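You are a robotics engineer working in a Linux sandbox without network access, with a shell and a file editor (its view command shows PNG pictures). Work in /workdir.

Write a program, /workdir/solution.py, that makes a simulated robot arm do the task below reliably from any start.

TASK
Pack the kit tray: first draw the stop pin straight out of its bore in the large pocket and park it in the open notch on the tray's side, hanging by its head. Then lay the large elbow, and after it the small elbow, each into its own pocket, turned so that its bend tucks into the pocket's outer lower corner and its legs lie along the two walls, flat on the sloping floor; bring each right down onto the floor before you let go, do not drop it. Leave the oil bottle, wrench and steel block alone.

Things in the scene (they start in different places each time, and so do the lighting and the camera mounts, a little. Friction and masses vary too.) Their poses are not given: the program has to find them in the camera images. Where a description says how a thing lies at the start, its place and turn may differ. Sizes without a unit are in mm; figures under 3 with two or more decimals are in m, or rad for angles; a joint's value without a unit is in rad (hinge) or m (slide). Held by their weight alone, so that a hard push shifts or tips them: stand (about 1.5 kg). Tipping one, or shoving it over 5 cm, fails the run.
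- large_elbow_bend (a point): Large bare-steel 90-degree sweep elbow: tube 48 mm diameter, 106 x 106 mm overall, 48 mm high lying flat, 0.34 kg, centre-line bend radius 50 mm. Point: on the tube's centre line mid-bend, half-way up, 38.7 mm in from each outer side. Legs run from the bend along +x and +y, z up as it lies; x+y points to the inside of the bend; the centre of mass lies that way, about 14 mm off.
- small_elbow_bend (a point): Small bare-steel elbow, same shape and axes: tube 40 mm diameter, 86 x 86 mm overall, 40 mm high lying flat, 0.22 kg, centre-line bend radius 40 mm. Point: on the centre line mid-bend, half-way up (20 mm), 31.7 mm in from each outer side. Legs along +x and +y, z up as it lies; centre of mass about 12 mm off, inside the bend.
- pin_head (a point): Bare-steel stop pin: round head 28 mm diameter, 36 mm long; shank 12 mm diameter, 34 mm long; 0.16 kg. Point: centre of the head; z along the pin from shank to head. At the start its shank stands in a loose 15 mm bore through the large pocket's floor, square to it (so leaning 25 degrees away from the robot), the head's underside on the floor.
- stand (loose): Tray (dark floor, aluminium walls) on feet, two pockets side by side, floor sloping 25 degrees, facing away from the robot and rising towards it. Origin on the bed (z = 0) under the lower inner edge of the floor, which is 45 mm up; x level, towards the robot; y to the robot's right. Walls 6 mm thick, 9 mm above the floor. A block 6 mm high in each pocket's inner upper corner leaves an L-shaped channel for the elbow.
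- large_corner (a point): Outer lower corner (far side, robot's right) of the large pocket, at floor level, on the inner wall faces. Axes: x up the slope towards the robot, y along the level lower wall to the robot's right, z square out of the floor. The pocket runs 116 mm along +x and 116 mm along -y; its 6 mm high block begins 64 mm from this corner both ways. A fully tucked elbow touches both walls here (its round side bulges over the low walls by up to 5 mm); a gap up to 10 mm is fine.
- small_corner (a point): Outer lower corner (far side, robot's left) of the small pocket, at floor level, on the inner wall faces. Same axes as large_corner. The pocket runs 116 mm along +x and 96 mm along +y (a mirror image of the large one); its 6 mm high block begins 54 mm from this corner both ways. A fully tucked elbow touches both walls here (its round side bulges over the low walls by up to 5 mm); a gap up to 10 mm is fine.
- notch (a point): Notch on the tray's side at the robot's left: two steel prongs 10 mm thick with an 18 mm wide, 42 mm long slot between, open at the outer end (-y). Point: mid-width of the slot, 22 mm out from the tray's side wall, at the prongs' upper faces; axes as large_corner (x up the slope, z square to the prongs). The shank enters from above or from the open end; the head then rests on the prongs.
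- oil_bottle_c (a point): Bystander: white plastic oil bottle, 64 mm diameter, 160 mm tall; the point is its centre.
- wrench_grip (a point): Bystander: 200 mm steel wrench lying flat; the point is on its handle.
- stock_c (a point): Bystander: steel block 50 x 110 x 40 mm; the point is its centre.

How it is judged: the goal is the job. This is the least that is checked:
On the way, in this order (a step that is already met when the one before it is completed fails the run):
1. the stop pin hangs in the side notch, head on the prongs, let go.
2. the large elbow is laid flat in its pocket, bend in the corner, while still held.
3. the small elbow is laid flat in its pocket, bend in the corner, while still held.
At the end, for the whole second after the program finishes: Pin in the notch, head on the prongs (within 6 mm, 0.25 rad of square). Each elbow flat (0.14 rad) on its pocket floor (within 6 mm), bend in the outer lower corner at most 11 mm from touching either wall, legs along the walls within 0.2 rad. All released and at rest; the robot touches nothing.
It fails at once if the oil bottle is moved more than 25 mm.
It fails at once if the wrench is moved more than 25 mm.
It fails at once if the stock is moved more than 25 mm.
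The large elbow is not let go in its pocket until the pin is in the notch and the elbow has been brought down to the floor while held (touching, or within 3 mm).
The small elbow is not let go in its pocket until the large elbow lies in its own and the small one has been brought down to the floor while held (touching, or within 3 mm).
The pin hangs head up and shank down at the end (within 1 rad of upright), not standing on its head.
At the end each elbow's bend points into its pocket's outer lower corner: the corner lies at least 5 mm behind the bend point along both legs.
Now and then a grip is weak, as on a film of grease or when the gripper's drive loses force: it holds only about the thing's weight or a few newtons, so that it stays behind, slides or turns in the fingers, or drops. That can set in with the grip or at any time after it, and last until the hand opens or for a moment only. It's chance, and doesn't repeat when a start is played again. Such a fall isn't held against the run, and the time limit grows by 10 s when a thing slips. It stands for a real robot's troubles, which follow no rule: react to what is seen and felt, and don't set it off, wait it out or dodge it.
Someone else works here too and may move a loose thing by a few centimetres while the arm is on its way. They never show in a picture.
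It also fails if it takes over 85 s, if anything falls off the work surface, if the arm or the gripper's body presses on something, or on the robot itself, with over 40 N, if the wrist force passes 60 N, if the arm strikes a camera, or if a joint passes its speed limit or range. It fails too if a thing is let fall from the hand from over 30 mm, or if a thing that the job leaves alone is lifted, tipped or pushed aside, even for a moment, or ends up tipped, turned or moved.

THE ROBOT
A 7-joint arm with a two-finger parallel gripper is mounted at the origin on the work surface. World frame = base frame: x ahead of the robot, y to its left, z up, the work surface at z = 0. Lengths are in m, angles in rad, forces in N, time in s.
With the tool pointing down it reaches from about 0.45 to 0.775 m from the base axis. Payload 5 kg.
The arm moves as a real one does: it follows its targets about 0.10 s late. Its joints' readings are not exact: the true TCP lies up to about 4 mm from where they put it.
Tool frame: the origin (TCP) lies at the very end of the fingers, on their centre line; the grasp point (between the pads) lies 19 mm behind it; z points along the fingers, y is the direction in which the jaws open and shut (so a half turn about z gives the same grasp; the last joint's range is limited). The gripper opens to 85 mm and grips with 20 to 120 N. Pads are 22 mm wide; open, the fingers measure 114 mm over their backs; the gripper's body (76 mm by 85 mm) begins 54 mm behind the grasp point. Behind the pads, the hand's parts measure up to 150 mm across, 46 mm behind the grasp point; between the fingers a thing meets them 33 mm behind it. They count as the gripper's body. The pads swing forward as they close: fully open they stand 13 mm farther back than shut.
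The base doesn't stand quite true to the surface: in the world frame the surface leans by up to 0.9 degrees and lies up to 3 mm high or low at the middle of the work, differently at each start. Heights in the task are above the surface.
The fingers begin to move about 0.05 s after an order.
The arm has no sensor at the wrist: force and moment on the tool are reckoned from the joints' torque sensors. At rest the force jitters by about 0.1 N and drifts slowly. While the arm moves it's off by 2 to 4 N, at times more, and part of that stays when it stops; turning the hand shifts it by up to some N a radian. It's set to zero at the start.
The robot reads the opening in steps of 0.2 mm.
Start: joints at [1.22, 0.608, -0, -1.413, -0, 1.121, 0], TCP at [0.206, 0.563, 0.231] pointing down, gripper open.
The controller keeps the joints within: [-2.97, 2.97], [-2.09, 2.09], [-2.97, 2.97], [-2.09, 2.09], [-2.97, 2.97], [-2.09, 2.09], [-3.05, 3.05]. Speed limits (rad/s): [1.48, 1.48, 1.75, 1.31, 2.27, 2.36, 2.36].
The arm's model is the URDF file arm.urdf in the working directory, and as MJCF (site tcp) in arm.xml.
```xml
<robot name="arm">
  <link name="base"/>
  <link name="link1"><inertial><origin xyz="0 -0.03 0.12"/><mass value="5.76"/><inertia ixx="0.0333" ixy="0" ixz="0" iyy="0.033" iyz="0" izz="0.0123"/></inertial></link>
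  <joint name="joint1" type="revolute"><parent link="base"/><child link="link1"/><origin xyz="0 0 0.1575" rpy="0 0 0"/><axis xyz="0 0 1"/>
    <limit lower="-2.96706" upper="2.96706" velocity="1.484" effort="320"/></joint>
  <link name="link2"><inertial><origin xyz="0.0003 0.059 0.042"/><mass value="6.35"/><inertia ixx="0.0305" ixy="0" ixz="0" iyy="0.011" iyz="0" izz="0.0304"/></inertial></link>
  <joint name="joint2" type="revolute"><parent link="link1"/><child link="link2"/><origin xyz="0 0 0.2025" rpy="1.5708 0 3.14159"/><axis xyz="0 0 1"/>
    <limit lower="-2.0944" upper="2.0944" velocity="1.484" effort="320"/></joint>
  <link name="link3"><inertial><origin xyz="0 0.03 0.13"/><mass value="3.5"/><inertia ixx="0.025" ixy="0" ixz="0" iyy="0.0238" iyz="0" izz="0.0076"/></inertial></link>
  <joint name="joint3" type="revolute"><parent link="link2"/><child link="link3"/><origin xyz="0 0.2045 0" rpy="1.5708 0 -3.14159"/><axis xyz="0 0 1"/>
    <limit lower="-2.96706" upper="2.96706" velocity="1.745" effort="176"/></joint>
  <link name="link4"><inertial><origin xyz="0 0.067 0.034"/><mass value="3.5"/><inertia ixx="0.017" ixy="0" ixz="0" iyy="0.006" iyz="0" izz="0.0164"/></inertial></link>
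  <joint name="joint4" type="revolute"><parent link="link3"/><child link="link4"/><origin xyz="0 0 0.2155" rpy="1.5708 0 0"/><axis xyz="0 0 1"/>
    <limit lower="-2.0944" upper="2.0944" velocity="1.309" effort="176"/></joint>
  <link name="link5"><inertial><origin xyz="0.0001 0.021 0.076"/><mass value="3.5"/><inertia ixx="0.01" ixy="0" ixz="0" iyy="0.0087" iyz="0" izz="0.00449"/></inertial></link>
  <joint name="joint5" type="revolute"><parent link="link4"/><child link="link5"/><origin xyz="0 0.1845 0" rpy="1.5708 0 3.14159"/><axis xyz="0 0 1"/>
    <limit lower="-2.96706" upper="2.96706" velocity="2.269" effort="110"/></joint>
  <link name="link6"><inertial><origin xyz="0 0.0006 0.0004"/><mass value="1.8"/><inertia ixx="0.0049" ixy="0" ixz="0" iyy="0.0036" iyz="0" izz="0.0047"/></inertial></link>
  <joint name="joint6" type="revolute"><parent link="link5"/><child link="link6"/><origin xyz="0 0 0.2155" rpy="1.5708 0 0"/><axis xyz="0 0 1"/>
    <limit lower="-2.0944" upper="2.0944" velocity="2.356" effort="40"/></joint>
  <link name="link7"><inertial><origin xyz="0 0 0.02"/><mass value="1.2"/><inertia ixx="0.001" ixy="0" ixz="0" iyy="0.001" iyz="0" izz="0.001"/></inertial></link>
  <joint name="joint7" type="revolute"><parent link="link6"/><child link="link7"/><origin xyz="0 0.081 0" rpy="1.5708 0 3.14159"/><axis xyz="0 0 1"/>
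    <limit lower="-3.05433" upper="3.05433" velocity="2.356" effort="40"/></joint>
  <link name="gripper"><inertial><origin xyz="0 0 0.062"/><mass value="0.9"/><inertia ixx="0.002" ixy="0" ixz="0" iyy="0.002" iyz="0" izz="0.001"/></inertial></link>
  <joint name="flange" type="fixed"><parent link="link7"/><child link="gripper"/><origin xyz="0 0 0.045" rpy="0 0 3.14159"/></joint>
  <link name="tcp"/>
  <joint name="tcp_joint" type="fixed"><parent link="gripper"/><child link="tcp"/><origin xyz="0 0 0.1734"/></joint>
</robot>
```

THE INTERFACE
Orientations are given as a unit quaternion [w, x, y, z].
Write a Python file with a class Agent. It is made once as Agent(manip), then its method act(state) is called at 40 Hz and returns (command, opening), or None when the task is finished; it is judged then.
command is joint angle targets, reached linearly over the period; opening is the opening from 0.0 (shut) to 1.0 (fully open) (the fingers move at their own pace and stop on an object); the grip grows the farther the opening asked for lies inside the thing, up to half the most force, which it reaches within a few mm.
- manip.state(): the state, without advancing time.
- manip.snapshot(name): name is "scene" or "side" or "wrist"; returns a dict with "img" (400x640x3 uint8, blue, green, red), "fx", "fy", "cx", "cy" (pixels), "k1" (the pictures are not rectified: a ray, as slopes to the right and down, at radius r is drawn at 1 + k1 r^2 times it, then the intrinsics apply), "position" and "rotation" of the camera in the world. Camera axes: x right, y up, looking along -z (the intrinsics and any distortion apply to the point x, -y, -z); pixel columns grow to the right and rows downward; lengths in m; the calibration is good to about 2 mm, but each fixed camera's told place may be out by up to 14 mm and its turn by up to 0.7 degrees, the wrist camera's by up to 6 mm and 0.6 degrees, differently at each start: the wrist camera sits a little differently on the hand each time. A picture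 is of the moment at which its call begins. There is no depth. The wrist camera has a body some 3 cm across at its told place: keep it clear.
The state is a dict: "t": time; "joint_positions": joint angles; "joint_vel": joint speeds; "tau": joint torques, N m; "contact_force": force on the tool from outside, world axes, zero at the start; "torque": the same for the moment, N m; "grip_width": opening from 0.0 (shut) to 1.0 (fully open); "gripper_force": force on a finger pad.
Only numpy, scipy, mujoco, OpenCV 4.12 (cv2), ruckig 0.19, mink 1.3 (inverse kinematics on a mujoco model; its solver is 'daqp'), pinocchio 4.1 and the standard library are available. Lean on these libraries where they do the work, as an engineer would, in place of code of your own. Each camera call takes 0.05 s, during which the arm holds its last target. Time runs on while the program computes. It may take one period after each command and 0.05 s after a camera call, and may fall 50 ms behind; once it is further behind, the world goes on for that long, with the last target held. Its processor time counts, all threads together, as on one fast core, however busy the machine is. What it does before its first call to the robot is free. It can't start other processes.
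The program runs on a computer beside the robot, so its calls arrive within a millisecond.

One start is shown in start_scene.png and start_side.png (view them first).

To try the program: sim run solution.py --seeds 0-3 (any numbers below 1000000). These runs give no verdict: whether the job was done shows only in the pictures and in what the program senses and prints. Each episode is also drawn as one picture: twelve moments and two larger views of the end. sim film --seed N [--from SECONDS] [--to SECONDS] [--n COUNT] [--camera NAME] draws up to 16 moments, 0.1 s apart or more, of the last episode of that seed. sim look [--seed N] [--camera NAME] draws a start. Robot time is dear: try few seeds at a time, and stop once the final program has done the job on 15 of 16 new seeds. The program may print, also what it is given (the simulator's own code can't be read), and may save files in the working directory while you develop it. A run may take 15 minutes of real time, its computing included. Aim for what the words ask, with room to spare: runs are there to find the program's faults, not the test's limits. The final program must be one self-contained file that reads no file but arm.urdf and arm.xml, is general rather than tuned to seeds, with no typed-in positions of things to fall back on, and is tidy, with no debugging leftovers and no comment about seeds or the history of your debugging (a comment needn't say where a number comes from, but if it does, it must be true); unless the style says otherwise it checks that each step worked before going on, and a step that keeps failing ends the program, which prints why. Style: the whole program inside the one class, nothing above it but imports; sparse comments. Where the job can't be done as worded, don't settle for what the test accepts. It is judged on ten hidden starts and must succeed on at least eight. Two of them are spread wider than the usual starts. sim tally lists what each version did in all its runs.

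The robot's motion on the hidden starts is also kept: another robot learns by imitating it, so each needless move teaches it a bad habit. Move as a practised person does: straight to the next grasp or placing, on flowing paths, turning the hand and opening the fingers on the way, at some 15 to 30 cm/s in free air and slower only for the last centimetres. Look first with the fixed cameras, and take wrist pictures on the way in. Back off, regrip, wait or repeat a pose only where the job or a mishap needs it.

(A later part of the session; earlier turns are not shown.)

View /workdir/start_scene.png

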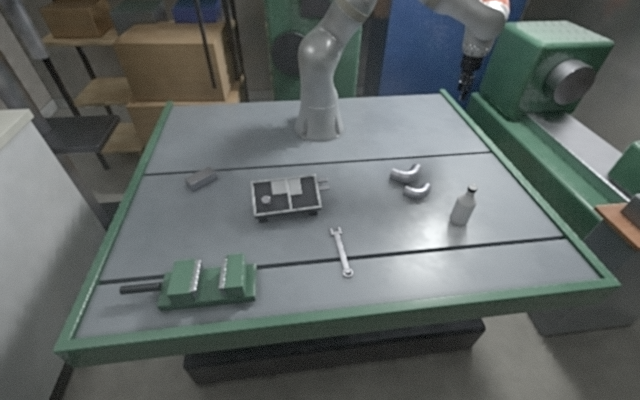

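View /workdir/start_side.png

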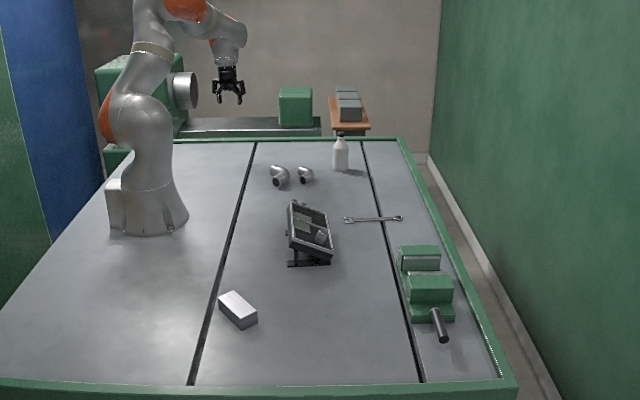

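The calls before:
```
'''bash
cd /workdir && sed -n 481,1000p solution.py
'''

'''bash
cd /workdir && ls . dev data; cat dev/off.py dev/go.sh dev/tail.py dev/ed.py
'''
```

```text
        self.probe.update(np.array([bearing, 0.8, 0, -1.3, 0, 1.0, roll]))
        for _ in range(8):
            self.step_towards(self.probe, hand, 0.4)
        q = self.probe.q
        error = np.linalg.norm(self.tool_task.compute_error(self.probe))
        return error < 0.002 and -2.04 < q[3] < -0.45 and abs(q[5]) < 2.0 and abs(q[6]) < 2.8

    def servo(self):
        self.strokes = [s for s in self.strokes if self.clock - s.start < s.profile.duration]
        self.step_towards(self.arm, self.hand_poses(self.commanded()[None])[0], self.PERIOD)

    def commanded(self, ahead=0.0):
        coords = self.goal.copy()
        for stroke in self.strokes:
            elapsed = min(self.clock + ahead - stroke.start, stroke.profile.duration)
            share = stroke.profile.at_time(elapsed)[0][0] / stroke.length
            coords += (1 - share) * (4 * share * stroke.bow - stroke.delta)
        return coords

    def move(self, goal, speed=CRUISE, bow=np.zeros(6), initial_speed=0.0):
        delta = goal - self.goal
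        length = max(self.extent(delta), 1e-6) + self.extent(bow) / 2
        wish = ruckig.InputParameter(1)
        wish.current_velocity, wish.target_position = [initial_speed], [length]
        wish.max_velocity, wish.max_acceleration, wish.max_jerk = [speed], [0.9], [6.0]
        profile = ruckig.Trajectory(1)
        ruckig.Ruckig(1).calculate(wish, profile)
        self.strokes.append(SimpleNamespace(delta=delta, bow=bow, length=length, profile=profile, start=self.clock))
        self.goal = goal

    def shift(self, offset, speed=CRUISE):
        self.move(self.goal + np.r_[offset, 0, 0, 0], speed)

    def brake(self):
        here = self.commanded()
        velocity = (self.commanded(ahead=0.01) - here) / 0.01
        self.strokes, self.goal = [], here
        self.move(here + 0.23 * velocity, initial_speed=self.extent(velocity))

    def hold_still(self):
        self.strokes, self.goal = [], self.coords(self.hand(), self.goal[5])

    def remaining(self):
        return self.extent(self.goal - self.commanded())

    def until_within(self, distance, force_limit=20):
        usual = np.linalg.norm(self.state["contact_force"])
        while self.remaining() > distance:
            yield from self.tick()
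            if np.linalg.norm(self.state["contact_force"]) > usual + force_limit:
                self.hold_still()
                raise self.Mishap("the hand met resistance")

    def tick(self):
        yield
        self.faltered |= self.state["gripper_force"] < 35
        if self.held and self.width() < self.held.width - 0.011:
            self.held.pose, self.held.on_tray = self.hand() @ self.in_hand, False
            self.held = None
            raise self.Mishap("it slipped out of the fingers")

    def busy(self):
        return time.process_time() - self.period_start > 0.012

    def breathe(self):
        """Lets the arm move on during long computations."""
        if self.busy():
            yield

    def hand(self):
        self.probe.update(self.state["joint_positions"])
        return self.probe.get_transform_frame_to_world("tcp", "site").as_matrix()

    def width(self):
        return self.state["grip_width"] * self.JAWS

    def hand_poses(self, coords):
        turn = Rotation.from_rotvec(coords[:, 3:] * (1, 1, 0)) * Rotation.from_rotvec(coords[:, 3:] * (0, 0, 1))
        poses = np.tile(np.eye(4), (len(coords), 1, 1))
        poses[:, :3, :3], poses[:, :3, 3] = turn.as_matrix(), coords[:, :3]
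        return poses @ self.DOWN

    def coords(self, hand, near_yaw=None):
        """The yaw is unwrapped to lie near the given one, else within the last joint's range."""
        back = -hand[:3, 2]
        tilt = self.unit(np.array([-back[1], back[0], 0])) * np.arccos(np.clip(back[2], -1, 1))
        x, y, _ = Rotation.from_rotvec(-tilt).apply(hand[:3, 0])
        if near_yaw is None:
            near_yaw = np.arctan2(hand[1, 3], hand[0, 3])
        yaw = near_yaw + (np.arctan2(y, x) - near_yaw + np.pi) % (2 * np.pi) - np.pi
        return np.r_[hand[:3, 3], tilt[:2], yaw]

    @staticmethod
    def extent(delta):
        return max(np.linalg.norm(delta[:3]), 0.35 * np.linalg.norm(delta[3:5]), 0.18 * abs(delta[5]))

    # ---- finding things ----

    def find_tray(self, view):
        turns = [self.pose((0, 0, 0.045), (0, 0, np.pi + yaw)) @ self.pose(turn=(0, -self.SLOPE, 0))
                 for yaw in np.arange(-0.72, 0.73, 0.08)]
        places = [self.pose((x, y, 0)) for x, y in self.tiles((0.4, 0.8), (-0.5, 0.2), 0.1)]
        found = yield from self.scan(self.tray_sketch, view, places, turns, 0.05, 0.005)
        sigma = (0.02, 0.02, 1e-4, 1e-4, 1e-4, 0.1)
        self.tray.pose, quality = self.refine(self.tray.shape, found[0][1], view, sigma, (3, 2, 2))
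        if quality < 0.25:
            raise self.Failure("the tray is not in sight")

    def find_bottle(self, view):
        places = [self.pose((x, y, 0)) for x, y in self.tiles((0.46, 0.94), (-0.1, 0.7), 0.16)]
        found = yield from self.scan(self.bottle.shape, view, places, [np.eye(4)], 0.08, 0.004)
        self.bottle.pose = found[0][1]

    def find_pin_in_pocket(self, view):
        middle = self.tray.pose @ self.pose((0.05, 0.06, 0.018))
        _, self.pin.pose = self.sweep(self.pin.shape, view, [middle], middle[:3, :2].T, 0.03, 0.002)[0]
        self.pin.on_tray = True

    def find_elbows(self, views):
        """The scene picture suggests spots; the wrist pictures tell which elbow lies where, and how."""
        scene = self.masked(self.first_scene, but=None)
        for view in [scene] + views:
            self.mask_tray(view)
        places = [self.pose((x, y, 0)) for x, y in self.tiles((0.32, 0.8), (-0.08, 0.56), 0.08)]
        fits = yield from self.scan(self.small.shape, scene, places, self.resting_poses(self.small), 0.04, 0.005)
        spots = [pose for _, pose in self.distinct(fits, 0.05)[:8]]
        candidates = []
        for elbow in (self.large, self.small):
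            candidates.append([])
            for spot in spots:
                candidates[-1].append((yield from self.weigh_spot(elbow, spot, views)))
        pairs = [(a[0] + b[0], a[1], b[1]) for a, b in itertools.product(*candidates)
                 if np.linalg.norm(a[1][:3, 3] - b[1][:3, 3]) > 0.06]
        _, self.large.pose, self.small.pose = max(pairs, key=lambda pair: pair[0])

    def weigh_spot(self, elbow, spot, views):
        """The evidence that the elbow lies near the spot, and its pose."""
        sightings = [(0.1, spot)]
        for view in views:
            fits = yield from self.scan(elbow.shape, view, [self.pose(spot[:3, 3] * (1, 1, 0))],
                                        self.resting_poses(elbow), 0.048, 0.004, keep=4)
            if fits:
                sigma = (0.01, 0.01, 0.003, 0.005, 0.005, 0.2)
                pose, quality = yield from self.best_fit(elbow.shape, fits[0][1], fits[1:], view, sigma)
                sightings.append((quality * self.roundness(elbow.shape, pose, view), pose))
        sightings.sort(key=lambda sighting: -sighting[0])
        return np.average([quality for quality, _ in (sightings * 2)[:2]], weights=(2, 1)), sightings[0][1]

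    def mask_tray(self, view):
        corners = np.array(list(itertools.product((-0.01, 0.125), (-0.125, 0.12), (-0.04, 0.015))))
        pixels = self.project(view, self.carry(self.tray.pose, corners))
        cv2.fillConvexPoly(view.mask, cv2.convexHull(pixels.astype(np.int32)), 0)

    def sight_tray(self, view):
        view = self.masked(view, but=None)
        old = self.tray.pose
        turns = [self.turned(old, (0, 0, yaw)) for yaw in np.linspace(-0.24, 0.24, 13)]
        fits = self.sweep(self.tray_sketch, view, turns, np.eye(3)[:2], 0.06, 0.003)
        sigma = (0.01, 0.01, 0.001, 0.003, 0.003, 0.05)
        pose, quality = yield from self.best_fit(self.tray.shape, old, fits[:2], view, sigma)
        if quality < (0.35 if np.linalg.norm(pose[:3, 3] - old[:3, 3]) < 0.004 else 0.52):
            return False
        self.tray.pose = pose
        for thing in self.things:
            if thing.on_tray:
                thing.pose = pose @ np.linalg.inv(old) @ thing.pose
        return True

    def sight(self, thing, view):
        """Finds a thing near where it was last seen."""
        if thing.on_tray:
            yield from self.sight_tray(view)
        span, turn = (0.015, 0.2) if thing.on_tray else (0.055, 0.6)
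        pose, quality = yield from self.fit_near(thing, self.masked(view, but=thing), span, turn)
        if thing is self.pin and not self.upright(thing):
            quality *= self.roundness(thing.shape, pose, view)
        seen = quality > 0.85 * thing.convincing
        if seen:
            thing.pose = pose
        return seen

    def fit_near(self, thing, view, span, turn):
        support = self.support(thing)
        yaws, sigma = np.arange(-turn, turn + 0.01, 0.1), (0.005, 0.005, 0.002, 0.005, 0.005, 0.1)
        if self.upright(thing):
            yaws, sigma = [0], (0.005, 0.005, 0.0003, 0.003, 0.003, 0.003)
        elif thing.askew:
            sigma = (0.005, 0.005, 0.003, 0.06, 0.06, 0.1)
        expected = thing.pose.copy()
        if not thing.on_tray:
            expected[2, 3] = (expected[2, 3] + thing.radius) / 2
        turns = [self.turned(expected, yaw * support[:, 2]) for yaw in yaws]
        fits = self.sweep(thing.shape, view, turns, support.T[:2], span, 0.0015 if span < 0.02 else 0.0027)
        return (yield from self.best_fit(thing.shape, expected, fits[:4], view, sigma, support))

    def best_fit(self, shape, expected, fits, view, sigma, axes=np.eye(3)):
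        """Refines the expected pose and the swept fits; one of those must be clearly better to win."""
        best, best_quality = self.refine(shape, expected, view, sigma, axes=axes)
        bar = 1.1 * best_quality
        for _, guess in fits:
            yield from self.breathe()
            pose, quality = self.refine(shape, guess, view, sigma, axes=axes)
            if quality > bar:
                best, best_quality, bar = pose, quality, quality
        yield from self.breathe()
        return best, best_quality

    def sight_in_hand(self, view):
        """Tracks the held thing, which can slide between the pads and, less readily, turn in them."""
        thing, axes = self.held, view.hand[:3, :3]
        view = self.masked(view, but=thing)
        expected = view.hand @ self.in_hand
        swings = thing is self.pin and self.faltered
        guesses = [self.pose(depth * axes[:, 2]) @ expected for depth in (0, -0.004, 0.004, 0.008, 0.012)]
        sunk = self.pose(0.008 * axes[:, 2]) @ expected
        turns = [self.turned(sunk, pitch * axes[:, 1]) for pitch in np.linspace(-0.4, 0.4, 9)]
        guesses += [pose for _, pose in self.sweep(thing.shape, view, turns, axes.T[::2], 0.014, 0.0014)[:4]]
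        sigma = (0.001, 0.0005, 0.003 if self.faltered else 0.0015, 0.005, 0.04 if swings else 0.005, 0.01)
        best = 0.0
        for guess in guesses:
            yield from self.breathe()
            pose, quality = self.refine(thing.shape, guess, view, sigma, axes=axes)
            seen = np.linalg.inv(view.hand) @ pose
            slide = seen[:3, 3] - self.as_grasped[:3, 3]
            turn = Rotation.from_matrix(seen[:3, :3] @ self.as_grasped[:3, :3].T).magnitude()
            doubt = (abs(slide[0]) / 0.03 + max(slide[2], -slide[2] * (4 if self.faltered else 1)) / 0.03) / (5 if self.faltered else 1)
            doubt += turn / (2.0 if swings else 0.4)
            if quality > 0.7 * thing.convincing and quality * np.exp(-doubt) > best:
                best, self.in_hand = quality * np.exp(-doubt), seen

    # ---- pictures ----

    def glance(self):
        """Takes a wrist picture on the move, making up for the two periods that it holds the target."""
        self.clock += self.PERIOD
        yield from self.tick()
        view = self.picture("wrist")
        self.clock += self.PERIOD
        self.period_start = time.process_time()
        return view

    def picture(self, name):
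        self.state = self.manip.state()
        shot = self.manip.snapshot(name)
        camera = self.pose(shot["position"])
        camera[:3, :3] = Rotation.from_quat(shot["rotation"], scalar_first=True).as_matrix() * (1, -1, -1)
        blue, green, red = cv2.split(cv2.GaussianBlur(shot["img"].astype(np.float32), (0, 0), 0.7) + 20)
        grey = (blue + 2 * green + red) / 4
        gain = 1 / cv2.blur(grey, (41, 41))
        tints = [cv2.GaussianBlur(3 * gain * (channel - green), (0, 0), 0.9) for channel in (red, blue)]
        view = SimpleNamespace(
            camera=camera, focal=np.array([shot["fx"], shot["fy"]]), centre=np.array([shot["cx"], shot["cy"]]),
            k1=shot["k1"], image=cv2.merge([grey * gain, *tints]), mask=np.ones(grey.shape, np.uint8),
            hand=self.hand(), fields={})
        if name == "wrist":
            view.camera = view.hand @ self.mount_fix @ np.linalg.inv(view.hand) @ camera
            self.mask_hand(view)
        return view

    def calibrate_wrist_camera(self):
        """The open pads are at known places in the tool frame, which shows where the camera sits."""
        view = self.picture("wrist")
        view.mask[:] = 1
        pads, axes = self.pad_shape(), view.hand[:3, :3]
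        depths = [view.hand @ self.pose((0, 0, z)) for z in np.linspace(-0.008, 0.008, 9)]
        _, guess = self.sweep(pads, view, depths, axes.T[:2], 0.009, 0.001)[0]
        seen, quality = self.refine(pads, guess, view, (0.005,) * 3 + (0.001,) * 3, (3, 2, 2))
        if quality < 0.5:
            raise self.Failure("the wrist camera does not show the fingers")
        self.mount_fix = np.linalg.inv(seen) @ view.hand

    def mask_hand(self, view):
        half = 1e3 * self.width() / 2
        tip = -13 * self.state["grip_width"] ** 2
        # Corners as (y, z, half-breadth in x), mm.
        finger = [(half, tip, 12), (half + 9, tip, 12), (half, tip - 40, 12), (half + 17, tip - 40, 12), (half + 17, tip - 14, 8)]
        links = [(half + 5, tip - 42, 14), (half + 36, tip - 46, 14), (half - 1, tip - 58, 20), (8, -95, 20), (62, -95, 20)]
        for part, side in itertools.product((finger, links), (-1, 1)):
            corners = np.array([(x, side * y, z) for y, z, breadth in part for x in (-breadth, breadth)])
            pixels = self.project(view, self.carry(view.hand, 1e-3 * corners))
            cv2.fillConvexPoly(view.mask, cv2.convexHull(pixels.astype(np.int32)), 0)
        palm = self.project(view, self.carry(view.hand, np.array([[0.006, 0, -0.069]])))
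        view.mask[int(palm[0, 1]):] = 0

    def masked(self, view, but):
        """The same view without the pixels that other things cover."""
        view = SimpleNamespace(**{**vars(view), "mask": view.mask.copy(), "fields": {}})
        for thing in self.things:
            if thing is not but and thing.pose is not None and not thing.lost:
                pose = view.hand @ self.in_hand if thing is self.held else thing.pose
                self.mask_spheres(view, self.carry_spheres(pose, thing.spheres))
        return view

    def mask_spheres(self, view, spheres):
        depths = (spheres[:, :3] - view.camera[:3, 3]) @ view.camera[:3, 2]
        for (u, v), radius, depth in zip(self.project(view, spheres[:, :3]), spheres[:, 3], depths):
            if depth > 0.05:
                cv2.circle(view.mask, (int(u), int(v)), int(1.1 * view.focal[0] * radius / depth) + 2, 0, -1)

    def project(self, view, points):
        local = (points - view.camera[:3, 3]) @ view.camera[:3, :3]
        slopes = np.clip(local[..., :2] / np.maximum(local[..., 2:], 1e-3), -1.4, 1.4)
        return slopes * (1 + view.k1 * (slopes ** 2).sum(-1, keepdims=True)) * view.focal + view.centre

    # ---- fitting outlines to pictures ----

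    def edge_field(self, view, signed, blur):
        """Per pixel: the edge's direction (its angle doubled if either side may be the darker), and the mask."""
        if (signed, blur) not in view.fields:
            # Shiny steel is told from soft shadows and reflections by its sharp edges.
            image = view.image[..., 0] if signed else view.image - cv2.blur(view.image, (11, 11))
            gx, gy = cv2.Sobel(image, -1, 1, 0, scale=1 / 8), cv2.Sobel(image, -1, 0, 1, scale=1 / 8)
            if signed:
                parts, size = (gx, gy), cv2.magnitude(gx, gy) + 0.05
            else:
                xx, yy, xy = (cv2.transform(a * b, np.ones((1, 3))) for a, b in ((gx, gx), (gy, gy), (gx, gy)))
                parts, size = (xx - yy, 2 * xy), xx + yy + self.FAINT ** 2
            mask = view.mask.astype(np.float32)
            parts = [mask * cv2.GaussianBlur(part / size, (0, 0), blur) for part in parts]
            view.fields[signed, blur] = cv2.merge(parts + [mask])
        return view.fields[signed, blur]

    def outline(self, shape, poses, view):
        """World points, pixels, image normals and visibility of a shape's edges, for each pose."""
        if shape.signed:
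            points, tangents, visible = shape.points, shape.tangents, True
        else:
            eyes = np.einsum("ki,kij->kj", view.camera[:3, 3] - poses[:, :3, 3], poses[:, :3, :3])
            points, tangents, visible = self.tube_outline(shape, eyes[:, None])
        world = self.carry(poses, points)
        pixels = self.project(view, world)
        along = self.unit(self.project(view, self.carry(poses, points + 1e-3 * tangents)) - pixels)
        return world, pixels, along[..., ::-1] * (-1, 1), np.broadcast_to(visible, pixels.shape[:2])

    def tube_outline(self, tube, eyes):
        rays = eyes - tube.centres
        rays -= (rays * tube.axes).sum(-1, keepdims=True) * tube.axes
        sine = np.minimum(tube.radii / np.linalg.norm(rays, axis=-1, keepdims=True), 1)
        rays = self.unit(rays)
        middle = tube.centres + tube.radii * sine * rays
        across = tube.radii * np.sqrt(1 - sine ** 2) * np.cross(tube.axes, rays)
        rings = np.broadcast_to(tube.ring_points, (len(eyes), *tube.ring_points.shape))
        points = np.concatenate([middle + across, middle - across, rings], 1)
        rays = self.unit(eyes - points)
        first = 2 * len(tube.centres)
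        visible = np.ones(points.shape[:2], bool)
        facing = (rays[:, first:] * tube.ring_axes).sum(-1)
        near_side = (rays[:, first:] * tube.ring_normals).sum(-1) > 0.1
        visible[:, first:] = near_side | (facing > 0.25)
        # A point is hidden if its ray to the eye passes through a cross-section of the tube.
        reach = ((tube.centres * tube.axes).sum(-1) - points @ tube.axes.T) / (rays @ tube.axes.T + 1e-9)
        apart = (points ** 2).sum(-1, keepdims=True) - 2 * points @ tube.centres.T + (tube.centres ** 2).sum(-1)
        miss = apart + reach * (reach + 2 * ((rays * points).sum(-1, keepdims=True) - rays @ tube.centres.T))
        visible &= ~((reach > 0.003) & (miss < (0.95 * tube.radii[:, 0]) ** 2)).any(-1)
        sides = np.broadcast_to(np.vstack([tube.axes, -tube.axes]), points[:, :first].shape)
        return points, np.concatenate([sides, np.where(facing > 0.25, 1, -1)[..., None] * tube.ring_tangents], 1), visible

    def sweep(self, shape, view, poses, axes, span, step):
        """Shifts each pose over a grid along the two axes; returns each one's best (score, pose), the best first."""
        poses = np.array(poses)
        shifts = self.tiles((-span, span), (-span, span), step)
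        world, pixels, normals, visible = self.outline(shape, poses, view)
        slopes = [(self.project(view, world + 0.01 * axis) - pixels) / 0.01 for axis in axes]
        maps = np.stack(slopes + [pixels]).astype(np.float32)
        grid = np.c_[shifts, np.ones(len(shifts))].T.astype(np.float32)
        u, v = (maps[..., i].reshape(3, -1).T @ grid for i in (0, 1))
        step_pixels = step * view.focal[0] / np.linalg.norm(world[0, 0] - view.camera[:3, 3])
        found = cv2.remap(self.edge_field(view, shape.signed, 1.2 if step_pixels < 4.5 else 2.4), u, v, cv2.INTER_NEAREST)
        nx, ny = np.moveaxis(normals, -1, 0)
        wanted = (nx, ny) if shape.signed else (nx * nx - ny * ny, 2 * nx * ny)
        weights = np.stack([*wanted, np.ones_like(nx)], 1) * (visible / visible.sum(1, keepdims=True))[:, None]
        sums = weights.astype(np.float32) @ found.reshape(len(poses), visible.shape[1], -1)
        scores = (sums[:, 0, 0::3] + sums[:, 1, 1::3]) / (sums[:, 2, 2::3] + 0.4)
        poses[:, :3, 3] += shifts[scores.argmax(1)] @ axes
        return sorted(zip(scores.max(1), poses), key=lambda fit: -fit[0])

    def scan(self, shape, view, places, turns, span, step, keep=1):
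        """Sweeps the plane round each place that is in view; returns their best fits, the best first."""
        found = []
        for place in places:
            if (abs(self.project(view, place[:3, 3]) - (320, 170)) < (330, 180)).all():
                found += self.sweep(shape, view, place @ np.array(turns), place[:3, :2].T, span, step)[:keep]
                yield from self.breathe()
        return sorted(found, key=lambda fit: -fit[0])

    @staticmethod
    def distinct(fits, distance):
        kept = []
        for score, pose in fits:
            if all(np.linalg.norm(pose[:3, 3] - other[:3, 3]) > distance for _, other in kept):
                kept.append((score, pose))
        return kept

    @staticmethod
    def tiles(xs, ys, step):
        axes = [np.arange(low, high + step / 2, step) for low, high in (xs, ys)]
        return np.stack(np.meshgrid(*axes), -1).reshape(-1, 2)

    def edge_rows(self, shape, pose, view, reach):
        """Per outline point: pixel motion per pose change, offset to the nearest edge, weight."""
        world, pixels, normals, visible = (part[0] for part in self.outline(shape, pose[None], view))
        u, v = np.round(pixels).astype(int).T
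        usable = visible & (u > 3) & (u < 636) & (v > 3) & (v < 396)
        usable[usable] = view.mask[v[usable], u[usable]] > 0
        world, pixels, normals = world[usable], pixels[usable], normals[usable]
        if not len(world):
            return np.zeros((0, 8))
        lines = pixels[:, None] + np.arange(-reach - 1.5, reach + 9)[:, None] * normals[:, None]
        aside = (normals[:, ::-1] * (1, -1))[:, None]
        profiles = np.mean([cv2.remap(view.image, (lines + k * aside).astype(np.float32), None, cv2.INTER_LINEAR,
                                      borderMode=cv2.BORDER_REPLICATE) for k in (-3, -1.5, 0, 1.5, 3)], 0)
        slope = np.diff(profiles, axis=1)
        slope = np.maximum(slope[..., 0], 0) if shape.signed else np.linalg.norm(slope, axis=-1)
        offsets = np.arange(-reach, reach + 1)
        before, at, after, _, *outside = (slope[:, k:k + len(offsets)] for k in range(10))
        # A true outline has calm background beyond it; grinding marks on the steel have not.
        clutter = (0 if shape.signed else 3) * np.mean(np.square(outside), 0)
        merit = at / (at + np.sqrt(0.03 ** 2 + clutter)) * (at >= before) * (at > after) * np.exp(-(offsets / reach) ** 2)
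        best = np.arange(len(world)), merit.argmax(1)
        before, at, after = before[best], at[best], after[best]
        offset = offsets[best[1]] + np.clip(0.5 * (before - after) / (before - 2 * at + after - 1e-9), -0.5, 0.5)
        weight = (merit[best] > 0) * at ** 2 / (at ** 2 + self.FAINT ** 2 + clutter[best])
        motion = ((self.project(view, world + 1e-4 * np.eye(3)[:, None]) - pixels) * normals).sum(-1).T / 1e-4
        return np.c_[motion, np.cross(world - pose[:3, 3], motion), offset, weight]

    def refine(self, shape, pose, view, sigma, reaches=(6, 4, 3, 2), axes=np.eye(3)):
        """Robust Gauss-Newton fit; sigma bounds the shift along and the turn about the axes.

        Returns the pose and the share of the outline that lies on an edge."""
        basis = np.kron(np.eye(2), axes)
        prior = basis / np.square(sigma) @ basis.T
        moved = np.zeros(6)
        for reach in reaches:
            rows = self.edge_rows(shape, pose, view, reach)
            if len(rows) < 12:
                return pose, 0.0
            motion, offset, weight = rows[:, :6], rows[:, 6], rows[:, 7]
            change = np.zeros(6)
            for _ in range(4):
                trust = weight / (1 + ((offset - motion @ change) / (0.5 * reach)) ** 2) ** 2
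                change = np.linalg.solve(motion.T * trust @ motion + prior, motion.T @ (trust * offset) - prior @ moved)
            moved += change
            pose = self.pose(change[:3]) @ self.turned(pose, change[3:])
        return pose, weight @ np.exp(-(offset - motion @ change) ** 2) / (len(rows) + 12)

    def roundness(self, shape, pose, view):
        """From 0 to 1: how far the inside of a tube's outline is shaded as a round body, across and not along it."""
        count = np.sum(shape.radii == shape.radii.max())
        pixels = self.outline(shape, pose[None], view)[1][0]
        sides = pixels[:count], pixels[len(shape.radii):][:count]
        grid = np.linspace(*sides, 10)[1:-1].astype(np.float32)
        grey = cv2.remap(cv2.blur(view.image[..., 0], (3, 3)), grid, None, cv2.INTER_LINEAR)
        inside = cv2.remap(view.mask, grid, None, cv2.INTER_NEAREST)
        across, along = np.square(np.gradient(cv2.blur(grey, (3, 1))))
        return np.clip(np.mean(inside * (across - along) / (across + along + 0.025 ** 2)) / 0.6, 0, 1)

    # ---- shapes ----

    def lines(self, paths, spacing):
        """Edges along polylines in mm; each is darker on its left as the camera sees it."""
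        points, tangents = [], []
        for path in paths:
            for a, b in itertools.pairwise(1e-3 * np.array(path)):
                count = max(2, int(np.linalg.norm(b - a) / spacing))
                points.append(a + np.outer((np.arange(count) + 0.5) / count, b - a))
                tangents.append(np.tile(self.unit(b - a), (count, 1)))
        return SimpleNamespace(points=np.vstack(points), tangents=np.vstack(tangents), signed=True)

    def tray_shape(self, spacing):
        outlines = [
            (9, [(-6, -115), (-6, 115), (122, 115), (122, -115), (-6, -115)]),
            (9, [(116, 47), (116, 109), (0, 109), (0, -7), (62, -7)]),
            (9, [(52, -13), (0, -13), (0, -109), (116, -109), (116, -57)]),
            (6, [(64, -5), (64, 45), (114, 45)]),
            (6, [(114, -55), (54, -55), (54, -15)]),
            (0, [(76.5, -120), (76.5, -157), (62.5, -157), (62.5, -120)]),
            (0, [(108.5, -120), (108.5, -157), (94.5, -157), (94.5, -120)])]
        return self.lines([[(x, y, z) for x, y in path] for z, path in outlines], spacing)

    def pad_shape(self):
        y, z = 42.5, -14
        return self.lines([
            [(9, -y - 1, z), (9, -y - 6, z)], [(-8, -y, z), (7, -y, z)], [(-10.5, -y, z - 34), (-10.5, -y, z - 4)],
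            [(9, y + 6, z), (9, y + 1, z)], [(7, y, z), (-8, y, z)], [(-10.5, y, z - 4), (-10.5, y, z - 18)]], 0.001)

    def tube(self, centres, axes, radii, rings, spacing):
        """A round body; rings are (centre, outward axis, radius, whether it is an outer rim)."""
        parts = []
        for centre, axis, radius, rim in rings:
            angles = np.linspace(0, 2 * np.pi, int(2 * np.pi * radius / spacing), endpoint=False)
            first = self.unit(np.cross(axis, (0.3, 0.5, 0.8)))
            normals = np.outer(np.cos(angles), first) + np.outer(np.sin(angles), np.cross(axis, first))
            parts.append((centre + radius * normals, rim * normals, np.tile(axis, (len(angles), 1)),
                          (1 if rim else -1) * np.cross(axis, normals)))
        points, normals, ring_axes, tangents = map(np.vstack, zip(*parts))
        return SimpleNamespace(
            centres=centres, axes=axes, radii=np.broadcast_to(radii, len(centres))[:, None], signed=False,
            ring_points=points, ring_normals=normals, ring_axes=ring_axes, ring_tangents=tangents)

    def make_thing(self, name, shape, **facts):
        return SimpleNamespace(name=name, shape=shape, spheres=np.c_[shape.centres, shape.radii],
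                               pose=None, on_tray=False, askew=False, lost=False, packed=False, mishaps=0, **facts)

    def make_elbow(self, name, radius, bend, size, side):
        arc = np.pi / 4 * bend
        along = np.r_[-1, np.linspace(-0.94, 0.94, 26), 1] * (arc + size - radius - bend - 0.0004)
        angle = np.clip(along, -arc, arc) / bend
        axes = np.c_[np.cos(angle), np.sin(angle), 0 * angle]
        centres = bend * np.c_[np.sin(angle), 1 - np.cos(angle), 0 * angle] + (along - angle * bend)[:, None] * axes
        rings = [(centres[end], outward * axes[end], share * radius, share > 0.9)
                 for end, outward in ((0, -1), (-1, 1)) for share in (0.98, 0.8)]
        # The round side touches a wall at its top edge, 9 mm up.
        inset = np.sqrt(radius ** 2 - (radius - 0.009) ** 2) + bend * (1 - np.sqrt(0.5)) + self.WALL_GAP
        seat = self.pose((inset, side * (0.109 - inset), radius), (0, 0, -np.pi / 2 - side * np.pi / 4))
        # The inner pad bridges the hollow of the bend.
        hollow = bend - radius - np.sqrt((bend - radius) ** 2 - 0.011 ** 2)
        holds = [(0, self.pose((0, hollow / 2, 0)))]
        holds += [(5, self.pose(centres[i] + 0.004 * self.UP, (0, 0, angle[i]))) for i in (4, -5)]
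        return self.make_thing(name, self.tube(centres[1:-1], axes[1:-1], radius - 0.0002, rings, 0.17 * radius), radius=radius, seat=seat,
                               width=2 * radius + hollow, holds=holds, depth=radius - 0.008,
```

```text
.:
arm.urdf
arm.xml
data
dev
pics
solution.py
start_scene.png
start_side.png

data:
b1
cases.pkl
r_13346041.pkl
r_13366479.pkl
r_13448658.pkl
r_13453863.pkl
r_13455884.pkl
r_13507901.pkl
r_13510136.pkl
r_13541596.pkl
r_13541840.pkl
r_13585916.pkl
r_13587115.pkl
r_13589302.pkl
r_13593922.pkl
r_13600314.pkl
r_13608371.pkl
r_13610574.pkl
r_13616142.pkl
r_13622930.pkl
r_13624414.pkl
r_13628291.pkl
r_13647507.pkl
r_13682285.pkl
r_13711524.pkl
r_13760848.pkl
r_13768997.pkl
r_13905246.pkl
s_1799217092888.pkl
s_1799217092958.pkl
s_1799217094511.pkl
s_1799217094558.pkl
s_1799217097853.pkl
s_1799217097914.pkl
s_1799217099683.pkl
s_1799217099708.pkl
s_1799217103017.pkl
s_1799217103029.pkl
s_1799217104996.pkl
s_1799217105089.pkl
s_1799217108049.pkl
s_1799217108218.pkl
s_1799217110091.pkl
s_1799217110330.pkl
s_1799217113069.pkl
s_1799217113148.pkl
s_1799217114793.pkl
s_1799217115279.pkl
s_1799217118155.pkl
s_1799217118159.pkl
s_1799217119687.pkl
s_1799217120198.pkl
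v_1799217322831.pkl
v_1799217324059.pkl

dev:
bench.py
dips.py
drop.py
ed.py
force.py
go.sh
godrop.sh
mkb.py
mont.py
off.py
per.py
plot.py
rec.py
recd.py
show.py
snap.py
srch.py
story.py
survey.py
tail.py
var.py
zoom.py
import sys,os,pickle,glob,time;os.chdir('/workdir');sys.path.insert(0,'/workdir')
import numpy as np,cv2
from solution import Agent,Rotation
np.set_printoptions(precision=1,suppress=True,linewidth=190)
def run(g):
    try:
        while True: next(g)
    except StopIteration as e: return e.value
class Fake:
    def state(s): return s.st
    def snapshot(s,n): return s.d
def agent():
    a=Agent(Fake());a.period_start=1e18;return a
def view(a,shot):
    n,a.manip.d,a.manip.st=shot;v=a.picture(n);v.raw=shot[1]['img'];return v
def draw(a,v,items,z=1,mask=None):
    im=v.raw.copy()
    if mask is not None: im[mask==0,0]=np.minimum(im[mask==0,0].astype(int)+40,255)
    im=cv2.resize(im,None,fx=z,fy=z,interpolation=cv2.INTER_CUBIC)
    for sh,T,col in items:
        W,uv,n,seen=a.outline(sh,T[None],v)
        for p in uv[seen]: cv2.circle(im,tuple(int(x) for x in np.round(((p+.5)*z-.5)*8)),7,col,-1,cv2.LINE_AA,3)
    return im
def sheet(ims,n,f='/tmp/z.png'):
    ims=list(ims)+[ims[0]*0]*(-len(ims)%n);cv2.imwrite(f,np.vstack([np.hstack(ims[i:i+n]) for i in range(0,len(ims),n)]))
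def load(k): return pickle.load(open(glob.glob(f'data/r_*{k}*.pkl')[0],'rb'))
def six(T): return np.r_[T[:3,3]*1e3,np.degrees(Rotation.from_matrix(T[:3,:3]).as_euler('xyz'))]
cd /workdir; cat solution.py dev/tail.py > dev/rec.py; sim run dev/rec.py --seeds $1 | tee /tmp/last.txt

import pickle, traceback, sys, os
np.set_printoptions(precision=1, suppress=True, linewidth=170)
Base = Agent
class Spy:
    def __init__(s, m): s.m = m; s.shots = []
    def state(s): s.st = s.m.state(); return s.st
    def snapshot(s, n):
        d = s.m.snapshot(n); s.shots.append((n, d, s.st)); return d
class Agent(Base):
    def __init__(s, m):
        super().__init__(Spy(m)); s.log = []; s.fits = []; s.notes = []
    def picture(s, n):
        v = super().picture(n); v.idx = len(s.manip.shots) - 1; return v
    def refine(s, shape, pose, v, *a, **k):
        T, q = super().refine(shape, pose, v, *a, **k)
        nm = next((t.name for t in s.things + [s.tray] if t.shape is shape), 'pads')
        s.fits.append(dict(t=s.state['t'], name=nm, T0=pose, T=T, q=q, idx=v.idx, cam=v.camera, hand=v.hand, mask=np.packbits(v.mask), held=s.held is not None and s.held.name, tray=s.tray.pose, fn=sys._getframe(1).f_code.co_name))
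        return T, q
    def best_fit(s, *a, **k):
        n = len(s.fits); T, q = yield from super().best_fit(*a, **k)
        mine = [f for f in s.fits[n:] if f['fn'] == 'best_fit' and f['idx'] == a[3].idx]; f = next(f for f in mine if f['T'] is T)
        f['fn'] = 'best ' + ' '.join('%.0f' % (100 * g['q']) for g in mine); f['T0'] = a[1]
        for g in mine:
            if g is not f: g['fn'] = 'x'
        f['by'] = sys._getframe(1).f_code.co_name
        return T, q
    def sight_in_hand(s, v):
        old = s.in_hand; r = yield from super().sight_in_hand(v); s.notes.append((v.idx, s.held.name, old, s.in_hand)); return r
    def choose_grip(s, t):
        yield from super().choose_grip(t); g = t.grip
        print('   grip', t.name, 'room %.0f' % (g.room * 1e3), 'at', g.pose[:3, 3] * 1e3, 'pitch %.0f' % np.degrees(np.arccos(min(1, -g.pose[2, 2]))), 'thing', t.pose[:3, 3] * 1e3)
    def weigh_spot(s, e, spot, views):
        r = yield from super().weigh_spot(e, spot, views); s.__dict__.setdefault('ev', []).append((round(100 * r[0]), e.name[0], int(r[1][0, 3] * 100), int(r[1][1, 3] * 100)))
        if len(s.ev) == 16: print('   evidence t=%.1f' % s.state['t'], sorted(set(s.ev))[::-1][:7])
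        return r
    def act(s, st):
        t0 = time.process_time()
        try: r = super().act(st)
        except Exception: traceback.print_exc(file=sys.stdout); r = None
        g = s.job; ph = []
        while g is not None and getattr(g, 'gi_frame', None): ph.append(g.gi_code.co_name); g = g.gi_yieldfrom
        s.log.append((st, r, '/'.join(ph[1:]), time.process_time() - t0, s.tray.pose))
        if r is None or len(s.log) % 200 == 0:
            key = '%08d' % (abs(s.manip.shots[0][1]['position'][0]) * 1e7)
            pickle.dump(dict(log=s.log, fits=[f for f in s.fits if f['fn'] != 'x'], inhand=s.notes, shots=s.manip.shots, fix=s.mount_fix, poses={t.name: t.pose for t in s.things}), open('data/r_%s.pkl' % key, 'wb'))
            if r is None: print('key', key)
        return r
import re
class Ed:
    def __init__(s): s.s=open('/workdir/solution.py').read()
    def r(s,a,b):
        assert s.s.count(a)==1,(s.s.count(a),a); s.s=s.s.replace(a,b)
    def fn(s,name,new):
        m=re.search(r'    def %s\(.*?\n(?=\n    (def |@|# ----))'%name,s.s,re.S); assert m,name
        s.s=s.s[:m.start()]+(new.strip('\n')+'\n' if new else '')+s.s[m.end()+(0 if new else 1):]
    def save(s): open('/workdir/solution.py','w').write(s.s)
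```

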